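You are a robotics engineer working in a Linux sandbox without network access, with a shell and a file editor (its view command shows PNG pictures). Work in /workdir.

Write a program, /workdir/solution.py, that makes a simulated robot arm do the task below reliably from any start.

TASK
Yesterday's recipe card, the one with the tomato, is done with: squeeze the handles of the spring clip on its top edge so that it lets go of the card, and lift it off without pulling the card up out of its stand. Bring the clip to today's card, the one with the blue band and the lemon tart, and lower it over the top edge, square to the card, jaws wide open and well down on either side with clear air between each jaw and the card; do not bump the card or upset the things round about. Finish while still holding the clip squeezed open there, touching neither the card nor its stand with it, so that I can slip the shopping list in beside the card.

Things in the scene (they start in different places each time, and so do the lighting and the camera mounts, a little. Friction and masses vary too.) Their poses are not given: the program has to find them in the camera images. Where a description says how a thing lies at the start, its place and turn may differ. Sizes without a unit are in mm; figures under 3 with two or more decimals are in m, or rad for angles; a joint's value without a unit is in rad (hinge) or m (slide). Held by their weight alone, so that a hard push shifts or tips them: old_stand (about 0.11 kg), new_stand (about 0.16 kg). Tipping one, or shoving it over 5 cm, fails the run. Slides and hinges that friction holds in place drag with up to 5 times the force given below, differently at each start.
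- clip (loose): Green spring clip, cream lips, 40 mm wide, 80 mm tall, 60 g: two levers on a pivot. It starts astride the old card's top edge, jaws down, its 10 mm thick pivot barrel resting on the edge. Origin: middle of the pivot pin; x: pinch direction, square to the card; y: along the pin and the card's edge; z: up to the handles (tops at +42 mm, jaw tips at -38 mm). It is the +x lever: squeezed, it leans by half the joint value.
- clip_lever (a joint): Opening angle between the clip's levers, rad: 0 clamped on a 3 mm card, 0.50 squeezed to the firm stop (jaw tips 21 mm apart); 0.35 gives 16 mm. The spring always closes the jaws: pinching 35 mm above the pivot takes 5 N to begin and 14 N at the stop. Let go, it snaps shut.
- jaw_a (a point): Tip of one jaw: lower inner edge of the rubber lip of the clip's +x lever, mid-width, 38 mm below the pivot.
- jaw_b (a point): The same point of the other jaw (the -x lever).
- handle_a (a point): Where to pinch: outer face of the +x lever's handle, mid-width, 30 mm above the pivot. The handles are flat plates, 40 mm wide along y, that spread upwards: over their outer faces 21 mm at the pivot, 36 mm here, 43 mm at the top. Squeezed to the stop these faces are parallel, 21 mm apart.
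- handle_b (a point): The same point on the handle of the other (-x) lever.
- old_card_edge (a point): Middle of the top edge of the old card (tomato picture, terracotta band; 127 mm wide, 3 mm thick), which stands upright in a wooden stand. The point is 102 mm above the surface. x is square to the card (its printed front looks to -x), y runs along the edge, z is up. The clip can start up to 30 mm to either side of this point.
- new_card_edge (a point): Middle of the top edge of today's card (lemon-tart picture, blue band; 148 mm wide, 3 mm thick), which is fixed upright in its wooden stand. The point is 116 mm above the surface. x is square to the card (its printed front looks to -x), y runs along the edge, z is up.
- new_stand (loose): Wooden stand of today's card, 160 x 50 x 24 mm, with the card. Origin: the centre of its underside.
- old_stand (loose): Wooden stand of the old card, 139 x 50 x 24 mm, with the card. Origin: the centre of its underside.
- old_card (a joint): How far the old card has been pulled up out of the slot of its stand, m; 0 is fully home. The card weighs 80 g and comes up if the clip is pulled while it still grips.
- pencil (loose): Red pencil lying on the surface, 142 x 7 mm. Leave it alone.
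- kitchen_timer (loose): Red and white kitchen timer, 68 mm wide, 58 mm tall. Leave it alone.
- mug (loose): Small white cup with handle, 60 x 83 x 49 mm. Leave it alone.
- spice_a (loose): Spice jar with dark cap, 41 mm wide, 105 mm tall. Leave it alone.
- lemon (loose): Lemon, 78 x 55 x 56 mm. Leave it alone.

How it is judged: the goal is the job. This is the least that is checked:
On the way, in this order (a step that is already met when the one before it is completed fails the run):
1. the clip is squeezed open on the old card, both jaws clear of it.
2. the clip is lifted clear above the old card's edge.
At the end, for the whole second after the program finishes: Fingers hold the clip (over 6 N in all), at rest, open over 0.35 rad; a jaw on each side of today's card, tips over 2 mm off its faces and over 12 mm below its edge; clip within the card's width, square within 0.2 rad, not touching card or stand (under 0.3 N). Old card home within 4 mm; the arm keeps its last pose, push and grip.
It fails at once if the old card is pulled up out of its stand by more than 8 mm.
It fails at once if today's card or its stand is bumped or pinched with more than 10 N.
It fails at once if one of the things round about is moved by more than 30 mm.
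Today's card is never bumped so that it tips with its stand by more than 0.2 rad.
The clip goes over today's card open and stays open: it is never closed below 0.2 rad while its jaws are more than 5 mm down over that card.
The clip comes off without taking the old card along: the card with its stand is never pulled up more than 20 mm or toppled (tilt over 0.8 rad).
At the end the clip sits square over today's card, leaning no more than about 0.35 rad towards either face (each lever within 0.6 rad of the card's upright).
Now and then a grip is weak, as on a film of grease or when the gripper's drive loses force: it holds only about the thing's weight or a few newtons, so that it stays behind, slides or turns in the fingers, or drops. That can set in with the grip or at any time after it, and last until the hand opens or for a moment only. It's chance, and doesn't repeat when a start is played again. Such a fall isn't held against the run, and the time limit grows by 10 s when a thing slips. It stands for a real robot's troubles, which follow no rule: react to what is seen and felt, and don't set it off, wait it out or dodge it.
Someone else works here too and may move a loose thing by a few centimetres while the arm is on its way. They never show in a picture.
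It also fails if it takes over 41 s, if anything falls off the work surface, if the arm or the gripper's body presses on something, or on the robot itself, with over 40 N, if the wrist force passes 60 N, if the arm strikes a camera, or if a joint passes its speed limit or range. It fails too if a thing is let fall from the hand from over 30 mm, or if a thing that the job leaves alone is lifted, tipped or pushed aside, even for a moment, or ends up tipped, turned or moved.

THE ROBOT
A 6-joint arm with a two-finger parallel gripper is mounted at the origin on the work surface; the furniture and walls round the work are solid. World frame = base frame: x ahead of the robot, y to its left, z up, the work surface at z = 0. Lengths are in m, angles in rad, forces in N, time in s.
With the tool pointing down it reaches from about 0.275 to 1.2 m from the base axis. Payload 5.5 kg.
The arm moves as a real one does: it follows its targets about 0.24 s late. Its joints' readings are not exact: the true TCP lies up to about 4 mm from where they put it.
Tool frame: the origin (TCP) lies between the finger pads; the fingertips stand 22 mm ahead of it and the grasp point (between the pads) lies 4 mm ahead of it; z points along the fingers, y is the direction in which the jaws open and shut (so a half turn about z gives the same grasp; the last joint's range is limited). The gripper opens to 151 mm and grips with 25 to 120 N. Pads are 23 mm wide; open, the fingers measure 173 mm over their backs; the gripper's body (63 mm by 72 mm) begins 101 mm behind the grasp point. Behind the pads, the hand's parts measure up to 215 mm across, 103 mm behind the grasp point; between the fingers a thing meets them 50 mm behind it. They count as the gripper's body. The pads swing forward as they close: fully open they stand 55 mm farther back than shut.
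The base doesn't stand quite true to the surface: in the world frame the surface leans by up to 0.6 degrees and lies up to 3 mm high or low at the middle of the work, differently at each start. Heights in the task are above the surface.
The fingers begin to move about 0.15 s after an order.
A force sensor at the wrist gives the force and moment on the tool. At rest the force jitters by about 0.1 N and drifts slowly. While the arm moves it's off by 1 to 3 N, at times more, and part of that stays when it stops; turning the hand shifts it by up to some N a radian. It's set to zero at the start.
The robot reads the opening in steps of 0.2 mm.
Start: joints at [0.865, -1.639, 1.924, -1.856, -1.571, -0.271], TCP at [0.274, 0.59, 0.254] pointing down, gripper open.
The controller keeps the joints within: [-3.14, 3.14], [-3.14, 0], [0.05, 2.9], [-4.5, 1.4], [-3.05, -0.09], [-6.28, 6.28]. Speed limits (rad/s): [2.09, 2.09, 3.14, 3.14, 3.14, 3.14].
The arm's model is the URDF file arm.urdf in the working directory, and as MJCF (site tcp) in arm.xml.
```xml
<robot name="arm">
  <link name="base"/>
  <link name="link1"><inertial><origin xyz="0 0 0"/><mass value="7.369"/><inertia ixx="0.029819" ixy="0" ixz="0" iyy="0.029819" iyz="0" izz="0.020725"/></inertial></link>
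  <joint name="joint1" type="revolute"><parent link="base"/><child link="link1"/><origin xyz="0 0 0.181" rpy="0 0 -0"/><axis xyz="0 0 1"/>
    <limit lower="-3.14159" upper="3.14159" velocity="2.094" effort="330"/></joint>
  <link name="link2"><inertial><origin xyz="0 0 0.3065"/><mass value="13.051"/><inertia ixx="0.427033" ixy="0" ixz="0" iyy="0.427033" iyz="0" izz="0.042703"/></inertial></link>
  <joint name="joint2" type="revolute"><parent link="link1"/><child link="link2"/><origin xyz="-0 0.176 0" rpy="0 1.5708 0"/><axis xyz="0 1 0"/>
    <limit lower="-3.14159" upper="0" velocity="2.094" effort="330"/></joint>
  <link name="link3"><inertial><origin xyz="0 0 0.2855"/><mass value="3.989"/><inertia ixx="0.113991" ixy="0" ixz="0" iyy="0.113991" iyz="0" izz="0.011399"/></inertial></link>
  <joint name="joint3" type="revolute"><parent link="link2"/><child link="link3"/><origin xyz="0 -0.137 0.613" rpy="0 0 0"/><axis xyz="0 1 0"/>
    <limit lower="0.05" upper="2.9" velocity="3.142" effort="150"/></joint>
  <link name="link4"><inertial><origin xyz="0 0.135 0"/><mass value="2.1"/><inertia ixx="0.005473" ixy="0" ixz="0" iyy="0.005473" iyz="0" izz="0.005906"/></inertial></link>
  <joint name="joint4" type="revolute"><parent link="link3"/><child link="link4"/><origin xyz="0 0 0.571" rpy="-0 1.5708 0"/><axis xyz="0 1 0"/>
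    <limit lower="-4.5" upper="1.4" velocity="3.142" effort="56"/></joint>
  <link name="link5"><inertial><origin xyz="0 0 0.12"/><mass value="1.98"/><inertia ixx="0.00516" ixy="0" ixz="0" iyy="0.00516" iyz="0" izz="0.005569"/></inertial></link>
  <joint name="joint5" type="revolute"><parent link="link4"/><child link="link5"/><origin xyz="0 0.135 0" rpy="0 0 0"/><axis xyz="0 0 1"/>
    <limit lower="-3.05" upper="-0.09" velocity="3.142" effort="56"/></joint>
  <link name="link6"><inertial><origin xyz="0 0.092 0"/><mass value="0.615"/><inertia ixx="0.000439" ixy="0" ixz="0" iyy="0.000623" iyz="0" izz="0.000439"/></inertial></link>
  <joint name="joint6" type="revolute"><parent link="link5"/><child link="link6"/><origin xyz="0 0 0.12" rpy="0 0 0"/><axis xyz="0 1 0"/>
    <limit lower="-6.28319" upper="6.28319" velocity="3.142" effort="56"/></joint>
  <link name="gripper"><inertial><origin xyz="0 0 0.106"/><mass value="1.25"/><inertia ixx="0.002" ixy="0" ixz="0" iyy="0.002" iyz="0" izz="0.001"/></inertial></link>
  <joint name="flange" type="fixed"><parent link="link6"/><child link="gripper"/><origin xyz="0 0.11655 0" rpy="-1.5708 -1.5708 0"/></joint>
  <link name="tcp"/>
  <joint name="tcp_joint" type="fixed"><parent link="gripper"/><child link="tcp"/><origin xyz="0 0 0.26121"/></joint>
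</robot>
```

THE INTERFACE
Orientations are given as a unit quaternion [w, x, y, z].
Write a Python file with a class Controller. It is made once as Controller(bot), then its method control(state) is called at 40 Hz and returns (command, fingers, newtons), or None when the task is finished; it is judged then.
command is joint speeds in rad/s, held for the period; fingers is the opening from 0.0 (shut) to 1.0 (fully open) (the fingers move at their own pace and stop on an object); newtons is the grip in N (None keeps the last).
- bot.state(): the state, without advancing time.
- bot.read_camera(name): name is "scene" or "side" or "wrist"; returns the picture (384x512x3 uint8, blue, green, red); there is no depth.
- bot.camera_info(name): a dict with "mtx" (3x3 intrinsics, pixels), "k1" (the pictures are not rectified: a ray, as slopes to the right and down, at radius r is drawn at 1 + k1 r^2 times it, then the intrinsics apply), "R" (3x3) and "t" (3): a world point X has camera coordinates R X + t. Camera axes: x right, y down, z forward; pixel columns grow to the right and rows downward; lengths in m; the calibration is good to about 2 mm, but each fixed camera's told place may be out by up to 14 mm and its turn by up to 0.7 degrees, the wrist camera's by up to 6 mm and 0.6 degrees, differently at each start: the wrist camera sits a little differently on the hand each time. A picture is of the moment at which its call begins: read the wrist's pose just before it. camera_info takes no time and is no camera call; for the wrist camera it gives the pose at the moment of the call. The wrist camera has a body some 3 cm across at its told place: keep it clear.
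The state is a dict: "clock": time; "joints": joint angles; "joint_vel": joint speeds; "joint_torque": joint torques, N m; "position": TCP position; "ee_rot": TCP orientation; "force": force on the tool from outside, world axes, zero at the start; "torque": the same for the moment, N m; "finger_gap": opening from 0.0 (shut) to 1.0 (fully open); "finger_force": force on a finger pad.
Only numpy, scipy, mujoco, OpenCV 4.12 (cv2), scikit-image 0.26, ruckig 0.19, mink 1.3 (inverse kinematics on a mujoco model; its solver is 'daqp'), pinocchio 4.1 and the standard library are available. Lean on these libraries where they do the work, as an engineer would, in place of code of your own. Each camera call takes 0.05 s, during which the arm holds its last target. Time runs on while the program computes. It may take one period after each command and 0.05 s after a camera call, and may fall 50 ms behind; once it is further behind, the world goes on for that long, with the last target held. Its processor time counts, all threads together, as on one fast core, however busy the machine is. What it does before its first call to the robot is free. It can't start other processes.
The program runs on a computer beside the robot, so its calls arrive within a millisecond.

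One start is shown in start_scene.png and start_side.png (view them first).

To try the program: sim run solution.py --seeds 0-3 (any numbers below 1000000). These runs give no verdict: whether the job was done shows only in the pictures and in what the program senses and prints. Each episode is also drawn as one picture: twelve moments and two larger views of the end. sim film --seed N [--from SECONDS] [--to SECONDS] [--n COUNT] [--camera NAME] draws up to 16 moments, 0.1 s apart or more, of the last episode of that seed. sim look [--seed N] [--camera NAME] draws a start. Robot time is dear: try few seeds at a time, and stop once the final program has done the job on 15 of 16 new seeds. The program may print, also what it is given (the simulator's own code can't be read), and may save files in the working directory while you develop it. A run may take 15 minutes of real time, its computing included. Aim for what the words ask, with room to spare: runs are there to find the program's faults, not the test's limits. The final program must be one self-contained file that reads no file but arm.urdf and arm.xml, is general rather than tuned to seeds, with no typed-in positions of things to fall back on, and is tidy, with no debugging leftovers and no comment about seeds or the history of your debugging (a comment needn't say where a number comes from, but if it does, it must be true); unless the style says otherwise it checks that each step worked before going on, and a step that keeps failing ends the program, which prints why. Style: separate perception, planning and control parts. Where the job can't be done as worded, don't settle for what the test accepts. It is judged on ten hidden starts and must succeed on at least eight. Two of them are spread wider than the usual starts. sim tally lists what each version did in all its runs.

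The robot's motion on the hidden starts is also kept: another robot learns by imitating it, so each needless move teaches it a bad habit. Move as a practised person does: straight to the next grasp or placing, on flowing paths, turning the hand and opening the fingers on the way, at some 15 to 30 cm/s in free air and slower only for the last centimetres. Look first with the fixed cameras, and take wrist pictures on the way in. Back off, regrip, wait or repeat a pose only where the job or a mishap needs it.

View /workdir/start_scene.png

View /workdir/start_side.png

```bash
cd /workdir; ls -la; cat arm.xml; sim --help; nproc
```

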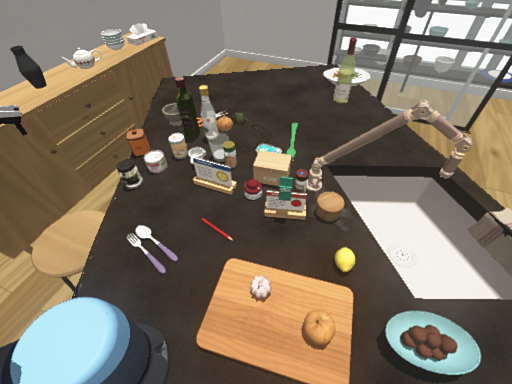

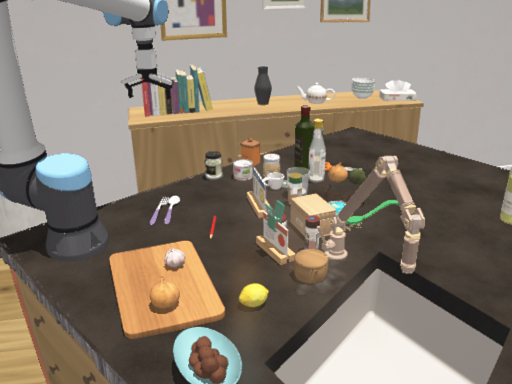

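```text
total 572
drwxr-xr-x  3 agent agent   4096 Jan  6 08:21 .
drwxr-xr-x 23 root  root    4096 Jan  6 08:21 ..
-rw-r--r--  1 agent agent   2863 Jan  1  1970 arm.urdf
-rw-r--r--  1 agent agent   1917 Jan  1  1970 arm.xml
drwxr-xr-x  2 agent agent   4096 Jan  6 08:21 pics
-rw-r--r--  1 agent agent 310719 Jan  1  1970 start_scene.png
-rw-r--r--  1 agent agent 252919 Jan  1  1970 start_side.png
<mujoco model="arm">
  <compiler angle="radian" eulerseq="XYZ"/>
  <worldbody>
    <body name="link1" pos="0 0 0.181" euler="0 0 -0">
      <joint name="joint1" axis="0 0 1" range="-3.14159 3.14159" armature="7.42"/>
      <inertial pos="0 0 0" mass="7.369" fullinertia="0.029819 0.029819 0.020725 0 0 0"/>
      <body name="link2" pos="-0 0.176 0" euler="0 1.5708 0">
        <joint name="joint2" axis="0 1 0" range="-3.14159 0" armature="7.43"/>
        <inertial pos="0 0 0.3065" mass="13.051" fullinertia="0.427033 0.427033 0.042703 0 0 0"/>
        <body name="link3" pos="0 -0.137 0.613" euler="0 0 0">
          <joint name="joint3" axis="0 1 0" range="0.05 2.9" armature="2.79"/>
          <inertial pos="0 0 0.2855" mass="3.989" fullinertia="0.113991 0.113991 0.011399 0 0 0"/>
          <body name="link4" pos="0 0 0.571" euler="-0 1.5708 0">
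            <joint name="joint4" axis="0 1 0" range="-4.5 1.4" armature="0.85"/>
            <inertial pos="0 0.135 0" mass="2.1" fullinertia="0.005473 0.005473 0.005906 0 0 0"/>
            <body name="link5" pos="0 0.135 0" euler="0 0 0">
              <joint name="joint5" axis="0 0 1" range="-3.05 -0.09" armature="0.842"/>
              <inertial pos="0 0 0.12" mass="1.98" fullinertia="0.00516 0.00516 0.005569 0 0 0"/>
              <body name="link6" pos="0 0 0.12" euler="0 0 0">
                <joint name="joint6" axis="0 1 0" range="-6.28319 6.28319" armature="0.833"/>
                <inertial pos="0 0.092 0" mass="0.615" fullinertia="0.000439 0.000623 0.000439 0 0 0"/>
                <body name="gripper" pos="0 0.11655 0" euler="-1.5708 -1.5708 0">
                  <inertial pos="0 0 0.106" mass="1.25" diaginertia="0.002 0.002 0.001"/>
                  <site name="tcp" pos="0 0 0.26121"/>
                </body>
              </body>
            </body>
          </body>
        </body>
      </body>
    </body>
  </worldbody>
</mujoco>usage: sim [-h] {run,look,film,tally} ...

positional arguments:
  {run,look,film,tally}

options:
  -h, --help            show this help message and exit
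4
```

```bash
cd /workdir; sim run --help; sim look --help; sim film --help; for s in 0 1 2 3; do sim look --seed $s; done; ls pics
```

```text
usage: sim run [-h] [--seeds SEEDS] [--film] program

positional arguments:
  program

options:
  -h, --help     show this help message and exit
  --seeds SEEDS
  --film
usage: sim look [-h] [--seed SEED] [--camera CAMERA]

options:
  -h, --help       show this help message and exit
  --seed SEED
  --camera CAMERA
usage: sim film [-h] [--seed SEED] [--from START] [--to STOP] [--n N]
                [--camera CAMERA]

options:
  -h, --help       show this help message and exit
  --seed SEED
  --from START
  --to STOP
  --n N
  --camera CAMERA
picture: /workdir/pics/look_1.png
picture: /workdir/pics/look_2.png
picture: /workdir/pics/look_3.png
picture: /workdir/pics/look_4.png
look_1.png
look_2.png
look_3.png
look_4.png
```

```bash
cd /workdir; python -c "
import cv2
for i in range(1,5): print(cv2.imread(f'pics/look_{i}.png').shape)"
mkdir -p dev
cat > dev/grab.py <<'E'
import numpy as np, cv2, pickle, os, time
class Controller:
    def __init__(s,bot): s.bot=bot
    def control(s,st):
        d={'st':st}
        for n in ('scene','side','wrist'):
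            d[n]=(s.bot.read_camera(n), s.bot.camera_info(n))
        k=len([f for f in os.listdir('/workdir/dev') if f.startswith('g_')])
        pickle.dump(d,open(f'/workdir/dev/g_{k}.pkl','wb'))
        if k==0:
            print(st)
            for n in ('scene','side','wrist'): print(n,d[n][1])
        return None
E
sim run dev/grab.py --seeds 0-0; ls dev
```

View /workdir/pics/look_2.png

```text
(384, 512, 3)
(384, 512, 3)
(384, 512, 3)
(384, 512, 3)
seed 0: ran (1.45 s)
  peaks (forces smoothed over 0.04 s; joint_speed as a share of its limit): {'wrist_N': 0.03, 'joint_speed': 0.0}
  printed:
    {'clock': 0.0, 'joints': array([ 0.86499894, -1.63870038,  1.92420217, -1.85629994, -1.57080129,
           -0.2710032 ]), 'joint_vel': array([ 1.56748380e-03, -1.03331024e-03, -3.56083320e-03, -5.74751296e-04,
           -3.12598914e-03, -6.95450336e-06]), 'joint_torque': array([-5.01911947e-03, -4.09111367e+01, -4.70657444e+01, -4.50833905e+00,
           -2.92849745e-02,  5.99455600e-03]), 'position': array([0.27381067, 0.58953101, 0.25400966]), 'ee_rot': array([2.10651039e-06, 8.42977979e-01, 5.37948071e-01, 1.60008188e-06]), 'force': array([0., 0., 0.]), 'torque': array([-7.38730678e-05, -1.03941766e-03,  6.28754555e-04]), 'finger_force': 0.0, 'finger_gap': 1.0000596816976128}
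    scene {'mtx': array([[267.28641271,   0.        , 259.23544839],
           [  0.        , 267.28641271, 188.29846816],
           [  0.        ,   0.        ,   1.        ]]), 'k1': -0.0020283300867103182, 'R': array([[ 0.42364537, -0.90514683, -0.03512568],
           [-0.66438681, -0.28413398, -0.69127278],
           [ 0.61572297,  0.31619155, -0.72173966]]), 't': array([-0.31051663,  0.39940172,  0.61471615])}
    side {'mtx': array([[489.56164018,   0.        , 252.72438525],
           [  0.        , 489.56164018, 196.70790775],
           [  0.        ,   0.        ,   1.        ]]), 'k1': -0.18499875700824686, 'R': array([[ 0.96640935, -0.25536065, -0.02905016],
           [-0.13515258, -0.40880719, -0.90255773],
           [ 0.21860181,  0.87616643, -0.42958774]]), 't': array([-0.5400031 ,  0.13288299,  1.41879808])}
    wrist {'mtx': array([[273.23127362,   0.        , 256.38989453],
           [  0.        , 273.23127362, 191.7972566 ],
           [  0.        ,   0.        ,   1.        ]]), 'k1': -0.058341320619420246, 'R': array([[ 9.06712879e-01, -4.21748293e-01, -3.65092957e-04],
           [-3.92745262e-01, -8.44674363e-01,  3.63698200e-01],
           [-1.53697479e-01, -3.29626453e-01, -9.31516766e-01]]), 't': array([0.01923717, 0.53315624, 0.6968047 ])}
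1 run
g_0.pkl
grab.py
```

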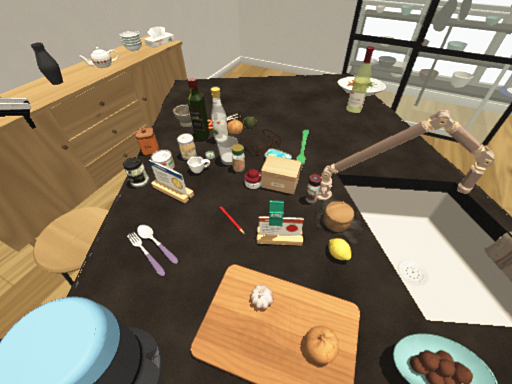

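```bash
cd /workdir; sim run dev/grab.py --seeds 1-11 | tail -3; cat > dev/mont.py <<'E'
import pickle,cv2,numpy as np
def proj(ci,X):
    c=ci['R']@X+ci['t']; u=c[:2]/c[2]; u=u*(1+ci['k1']*(u@u)); return ci['mtx'][:2,:2]@u+ci['mtx'][:2,2]
for cam in ('scene','side'):
    T=[]
    for k in range(12):
        d=pickle.load(open(f'dev/g_{k}.pkl','rb')); im,ci=d[cam]
        T.append(cv2.resize(im[120:270,140:340] if cam=='scene' else im[140:290,180:380],None,fx=2.5,fy=2.5,interpolation=cv2.INTER_CUBIC))
    cv2.imwrite(f'dev/m_{cam}.png',np.vstack([np.hstack(T[i:i+4]) for i in (0,4,8)]))
d=pickle.load(open(f'dev/g_0.pkl','rb'))
cv2.imwrite('dev/w.png',d['wrist'][0])
for n in ('scene','side','wrist'):
    ci=d[n][1]; print(n,-ci['R'].T@ci['t'])
from scipy.spatial.transform import Rotation as Ro
q=d['st']['ee_rot'];R=Ro.from_quat(q,scalar_first=True).as_matrix();ci=d['wrist'][1]
print(R, R.T@(-ci['R'].T@ci['t']-d['st']['position']), R.T@ci['R'].T)
E
python dev/mont.py
```

View /workdir/dev/m_scene.png

View /workdir/dev/m_side.png

View /workdir/dev/w.png

```text
seed 11: ran (1.45 s)
  peaks (forces smoothed over 0.04 s; joint_speed as a share of its limit): {'wrist_N': 0.03, 'joint_speed': 0.0}
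11 run
scene [ 0.01841132 -0.3619476   0.70885345]
side [ 0.22967169 -1.32667528  0.71374566]
wrist [0.29904913 0.68814191 0.45518432]
[[ 4.21223745e-01  9.06956756e-01  4.96405398e-06]
 [ 9.06956756e-01 -4.21223745e-01 -1.82996181e-06]
 [ 4.31281181e-07  5.27300566e-06 -1.00000000e+00]] [ 0.10006694 -0.01864601 -0.20117471] [[-5.78468928e-04 -9.31516593e-01 -3.63698368e-01]
 [ 9.99999764e-01 -4.04152008e-04 -5.55390148e-04]
 [ 3.70365712e-04 -3.63698604e-01  9.31516607e-01]]
```

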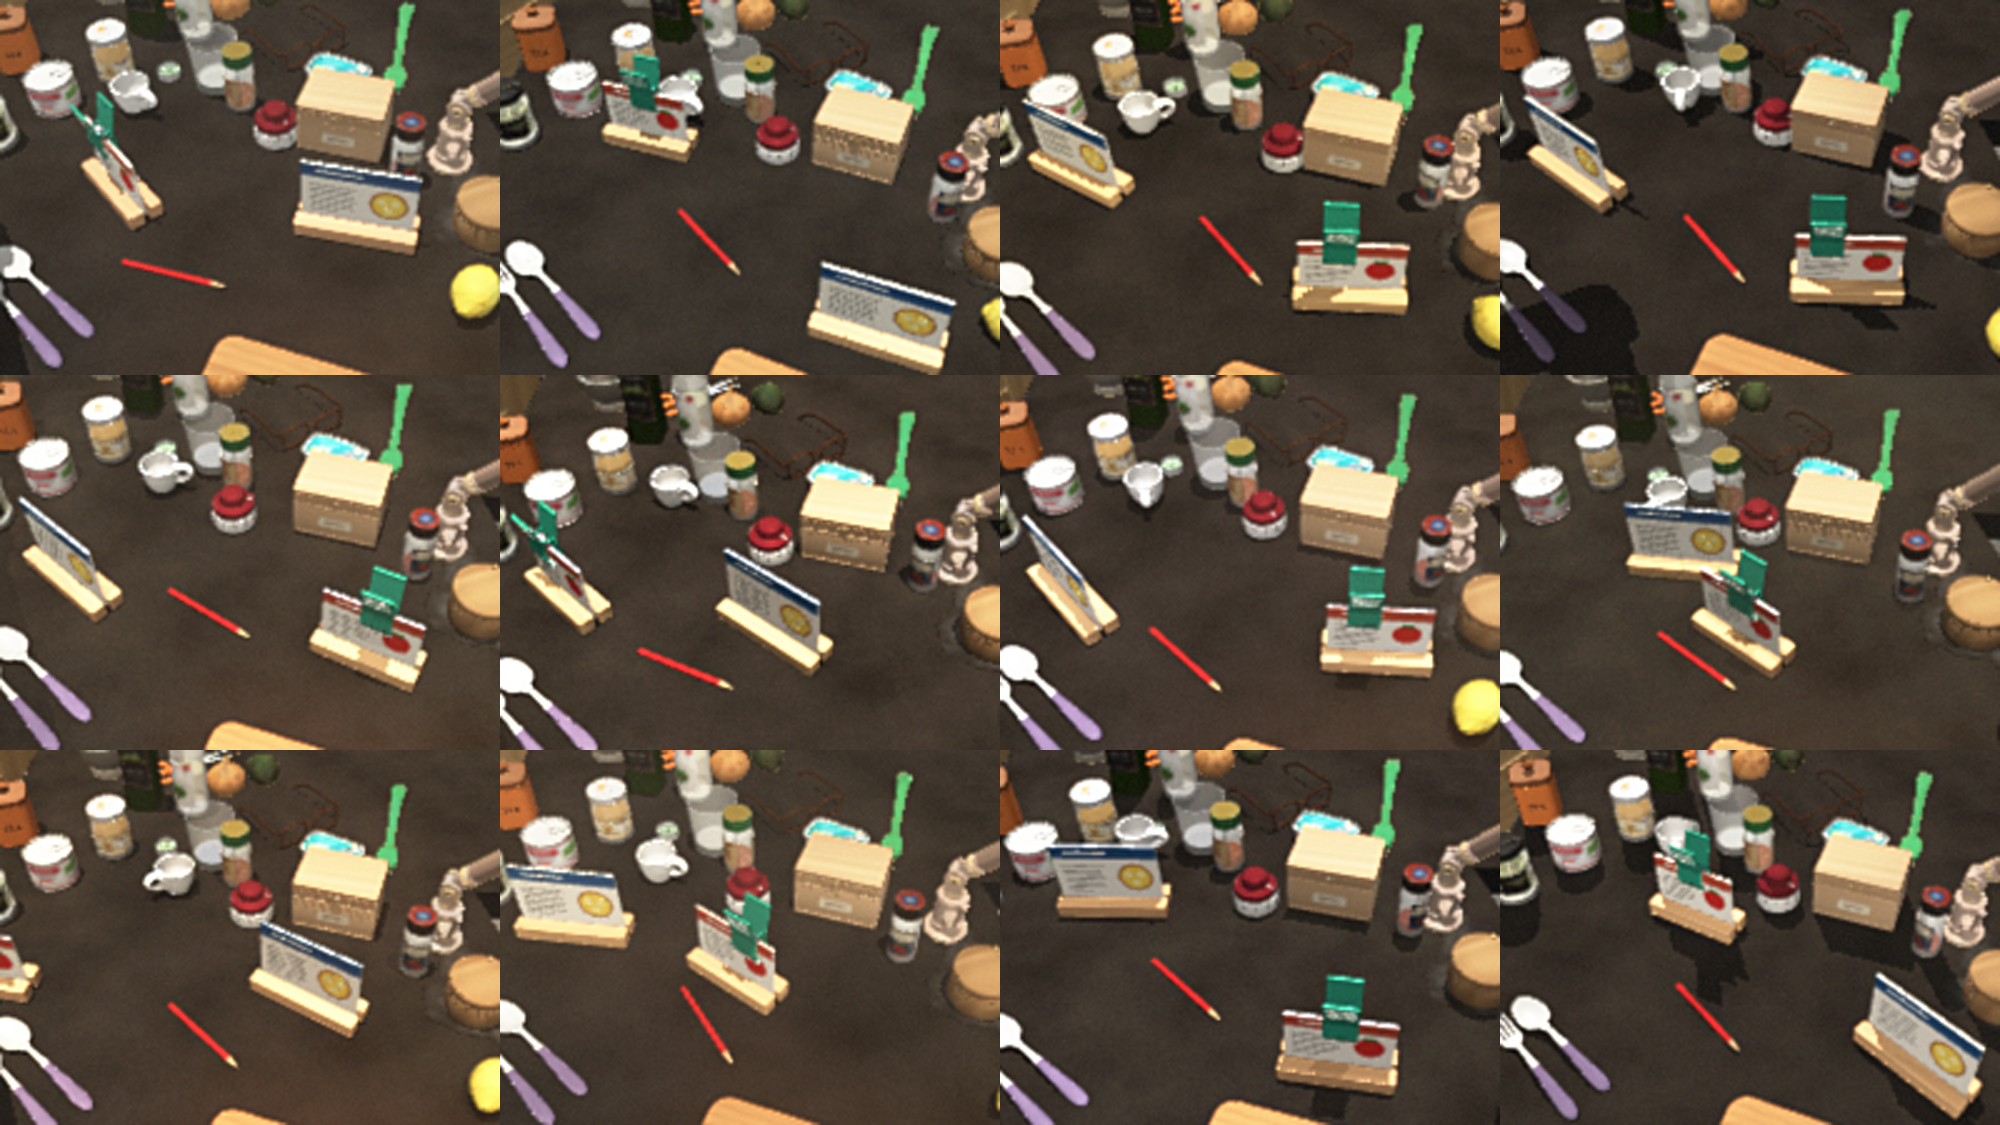

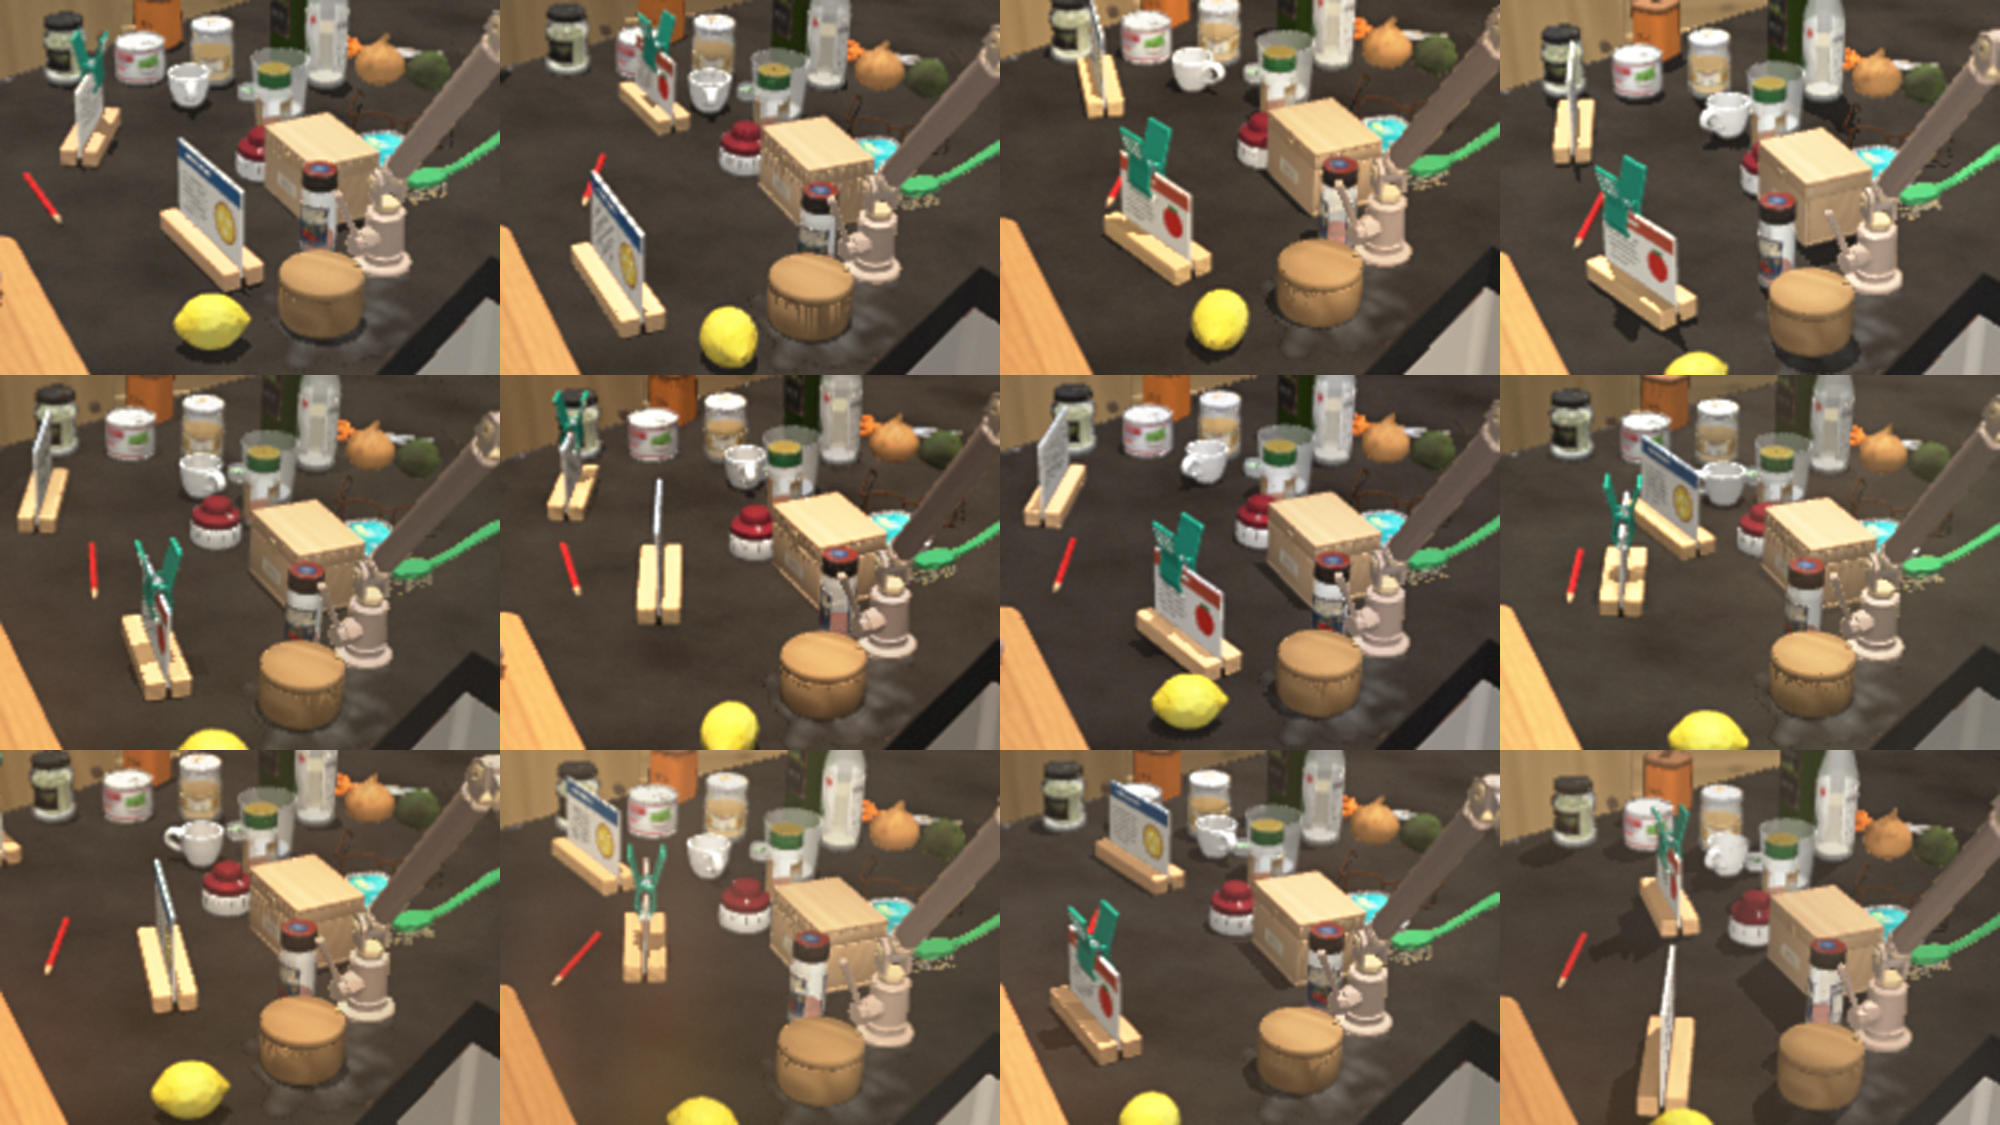

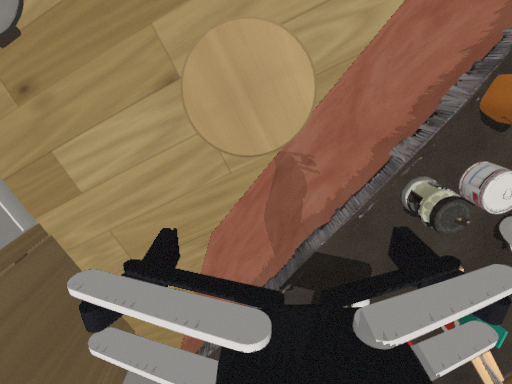

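```bash
cd /workdir; cat > dev/a.py <<'E'
import pickle,cv2,numpy as np
from scipy.spatial.transform import Rotation as Ro
np.set_printoptions(precision=4,suppress=True,linewidth=200)
T=[];M=[]
for k in range(12):
    d=pickle.load(open(f'dev/g_{k}.pkl','rb'))
    q=d['st']['ee_rot'];R=Ro.from_quat(q,scalar_first=True).as_matrix();ci=d['wrist'][1]
    print(k,R.T@(-ci['R'].T@ci['t']-d['st']['position']), Ro.from_matrix(R.T@ci['R'].T).as_euler('xyz',degrees=True),ci['mtx'][[0,0,1],[0,2,2]],round(ci['k1'],3),d['st']['position'],'|',[(-d[n][1]['R'].T@d[n][1]['t']) for n in ('scene','side')])
    T.append(d['wrist'][0][200:])
    im=d['scene'][0]; h=cv2.cvtColor(im,cv2.COLOR_BGR2HSV)
    teal=cv2.inRange(h,(74,110,50),(92,255,255)); blue=cv2.inRange(h,(100,90,35),(118,255,255))
    o=im//3; o[teal>0]=(0,255,0); o[blue>0]=(255,0,255); M.append(o)
cv2.imwrite('dev/w.png',np.vstack([np.hstack(T[i:i+3]) for i in (0,3,6,9)]))
cv2.imwrite('dev/m.png',np.vstack([np.hstack(M[i:i+4]) for i in (0,4,8)]))
E
python dev/a.py
```

View /workdir/dev/w.png

View /workdir/dev/m.png

```text
0 [ 0.1001 -0.0186 -0.2012] [-21.3275  -0.0212  90.0331] [273.2313 256.3899 191.7973] -0.058 [0.2738 0.5895 0.254 ] | [array([ 0.0184, -0.3619,  0.7089]), array([ 0.2297, -1.3267,  0.7137])]
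1 [ 0.1001 -0.0186 -0.2012] [-21.3276  -0.0211  90.0331] [273.2313 256.3899 191.7973] -0.058 [0.2738 0.5895 0.254 ] | [array([ 0.0162, -0.3404,  0.7048]), array([ 0.2217, -1.3196,  0.7276])]
2 [ 0.1001 -0.0186 -0.2012] [-21.3276  -0.0212  90.033 ] [273.2313 256.3899 191.7973] -0.058 [0.2738 0.5895 0.254 ] | [array([ 0.0438, -0.3369,  0.7069]), array([ 0.2535, -1.3181,  0.7451])]
3 [ 0.1001 -0.0186 -0.2012] [-21.3275  -0.0213  90.0331] [273.2313 256.3899 191.7973] -0.058 [0.2738 0.5895 0.254 ] | [array([ 0.0098, -0.3568,  0.7049]), array([ 0.2534, -1.3237,  0.7289])]
4 [ 0.1001 -0.0186 -0.2012] [-21.3275  -0.0212  90.0331] [273.2313 256.3899 191.7973] -0.058 [0.2738 0.5895 0.254 ] | [array([ 0.0332, -0.3287,  0.7379]), array([ 0.2404, -1.3187,  0.7499])]
5 [ 0.1001 -0.0187 -0.2012] [-21.3278  -0.0212  90.0332] [273.2313 256.3899 191.7973] -0.058 [0.2738 0.5895 0.254 ] | [array([ 0.0291, -0.3313,  0.7027]), array([ 0.254 , -1.3357,  0.7208])]
6 [ 0.1001 -0.0186 -0.2012] [-21.3277  -0.0213  90.0329] [273.2313 256.3899 191.7973] -0.058 [0.2738 0.5895 0.254 ] | [array([ 0.0431, -0.3247,  0.7375]), array([ 0.2345, -1.3215,  0.751 ])]
7 [ 0.1001 -0.0186 -0.2012] [-21.3277  -0.0212  90.0331] [273.2313 256.3899 191.7973] -0.058 [0.2738 0.5895 0.254 ] | [array([-0.0011, -0.3504,  0.6962]), array([ 0.2261, -1.343 ,  0.7068])]
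8 [ 0.1001 -0.0187 -0.2012] [-21.3277  -0.0212  90.0329] [273.2313 256.3899 191.7973] -0.058 [0.2738 0.5895 0.254 ] | [array([ 0.0105, -0.3331,  0.7243]), array([ 0.2584, -1.3184,  0.7423])]
9 [ 0.1001 -0.0186 -0.2012] [-21.3275  -0.0211  90.0331] [273.2313 256.3899 191.7973] -0.058 [0.2738 0.5895 0.254 ] | [array([ 0.0098, -0.3323,  0.7087]), array([ 0.2484, -1.2983,  0.7221])]
10 [ 0.1001 -0.0186 -0.2012] [-21.3274  -0.0213  90.0331] [273.2313 256.3899 191.7973] -0.058 [0.2738 0.5895 0.254 ] | [array([ 0.0147, -0.319 ,  0.7081]), array([ 0.2517, -1.3373,  0.728 ])]
11 [ 0.1001 -0.0186 -0.2012] [-21.3279  -0.0213  90.033 ] [273.2313 256.3899 191.7973] -0.058 [0.2738 0.5895 0.254 ] | [array([ 0.0013, -0.3298,  0.7185]), array([ 0.2348, -1.3237,  0.7319])]
```

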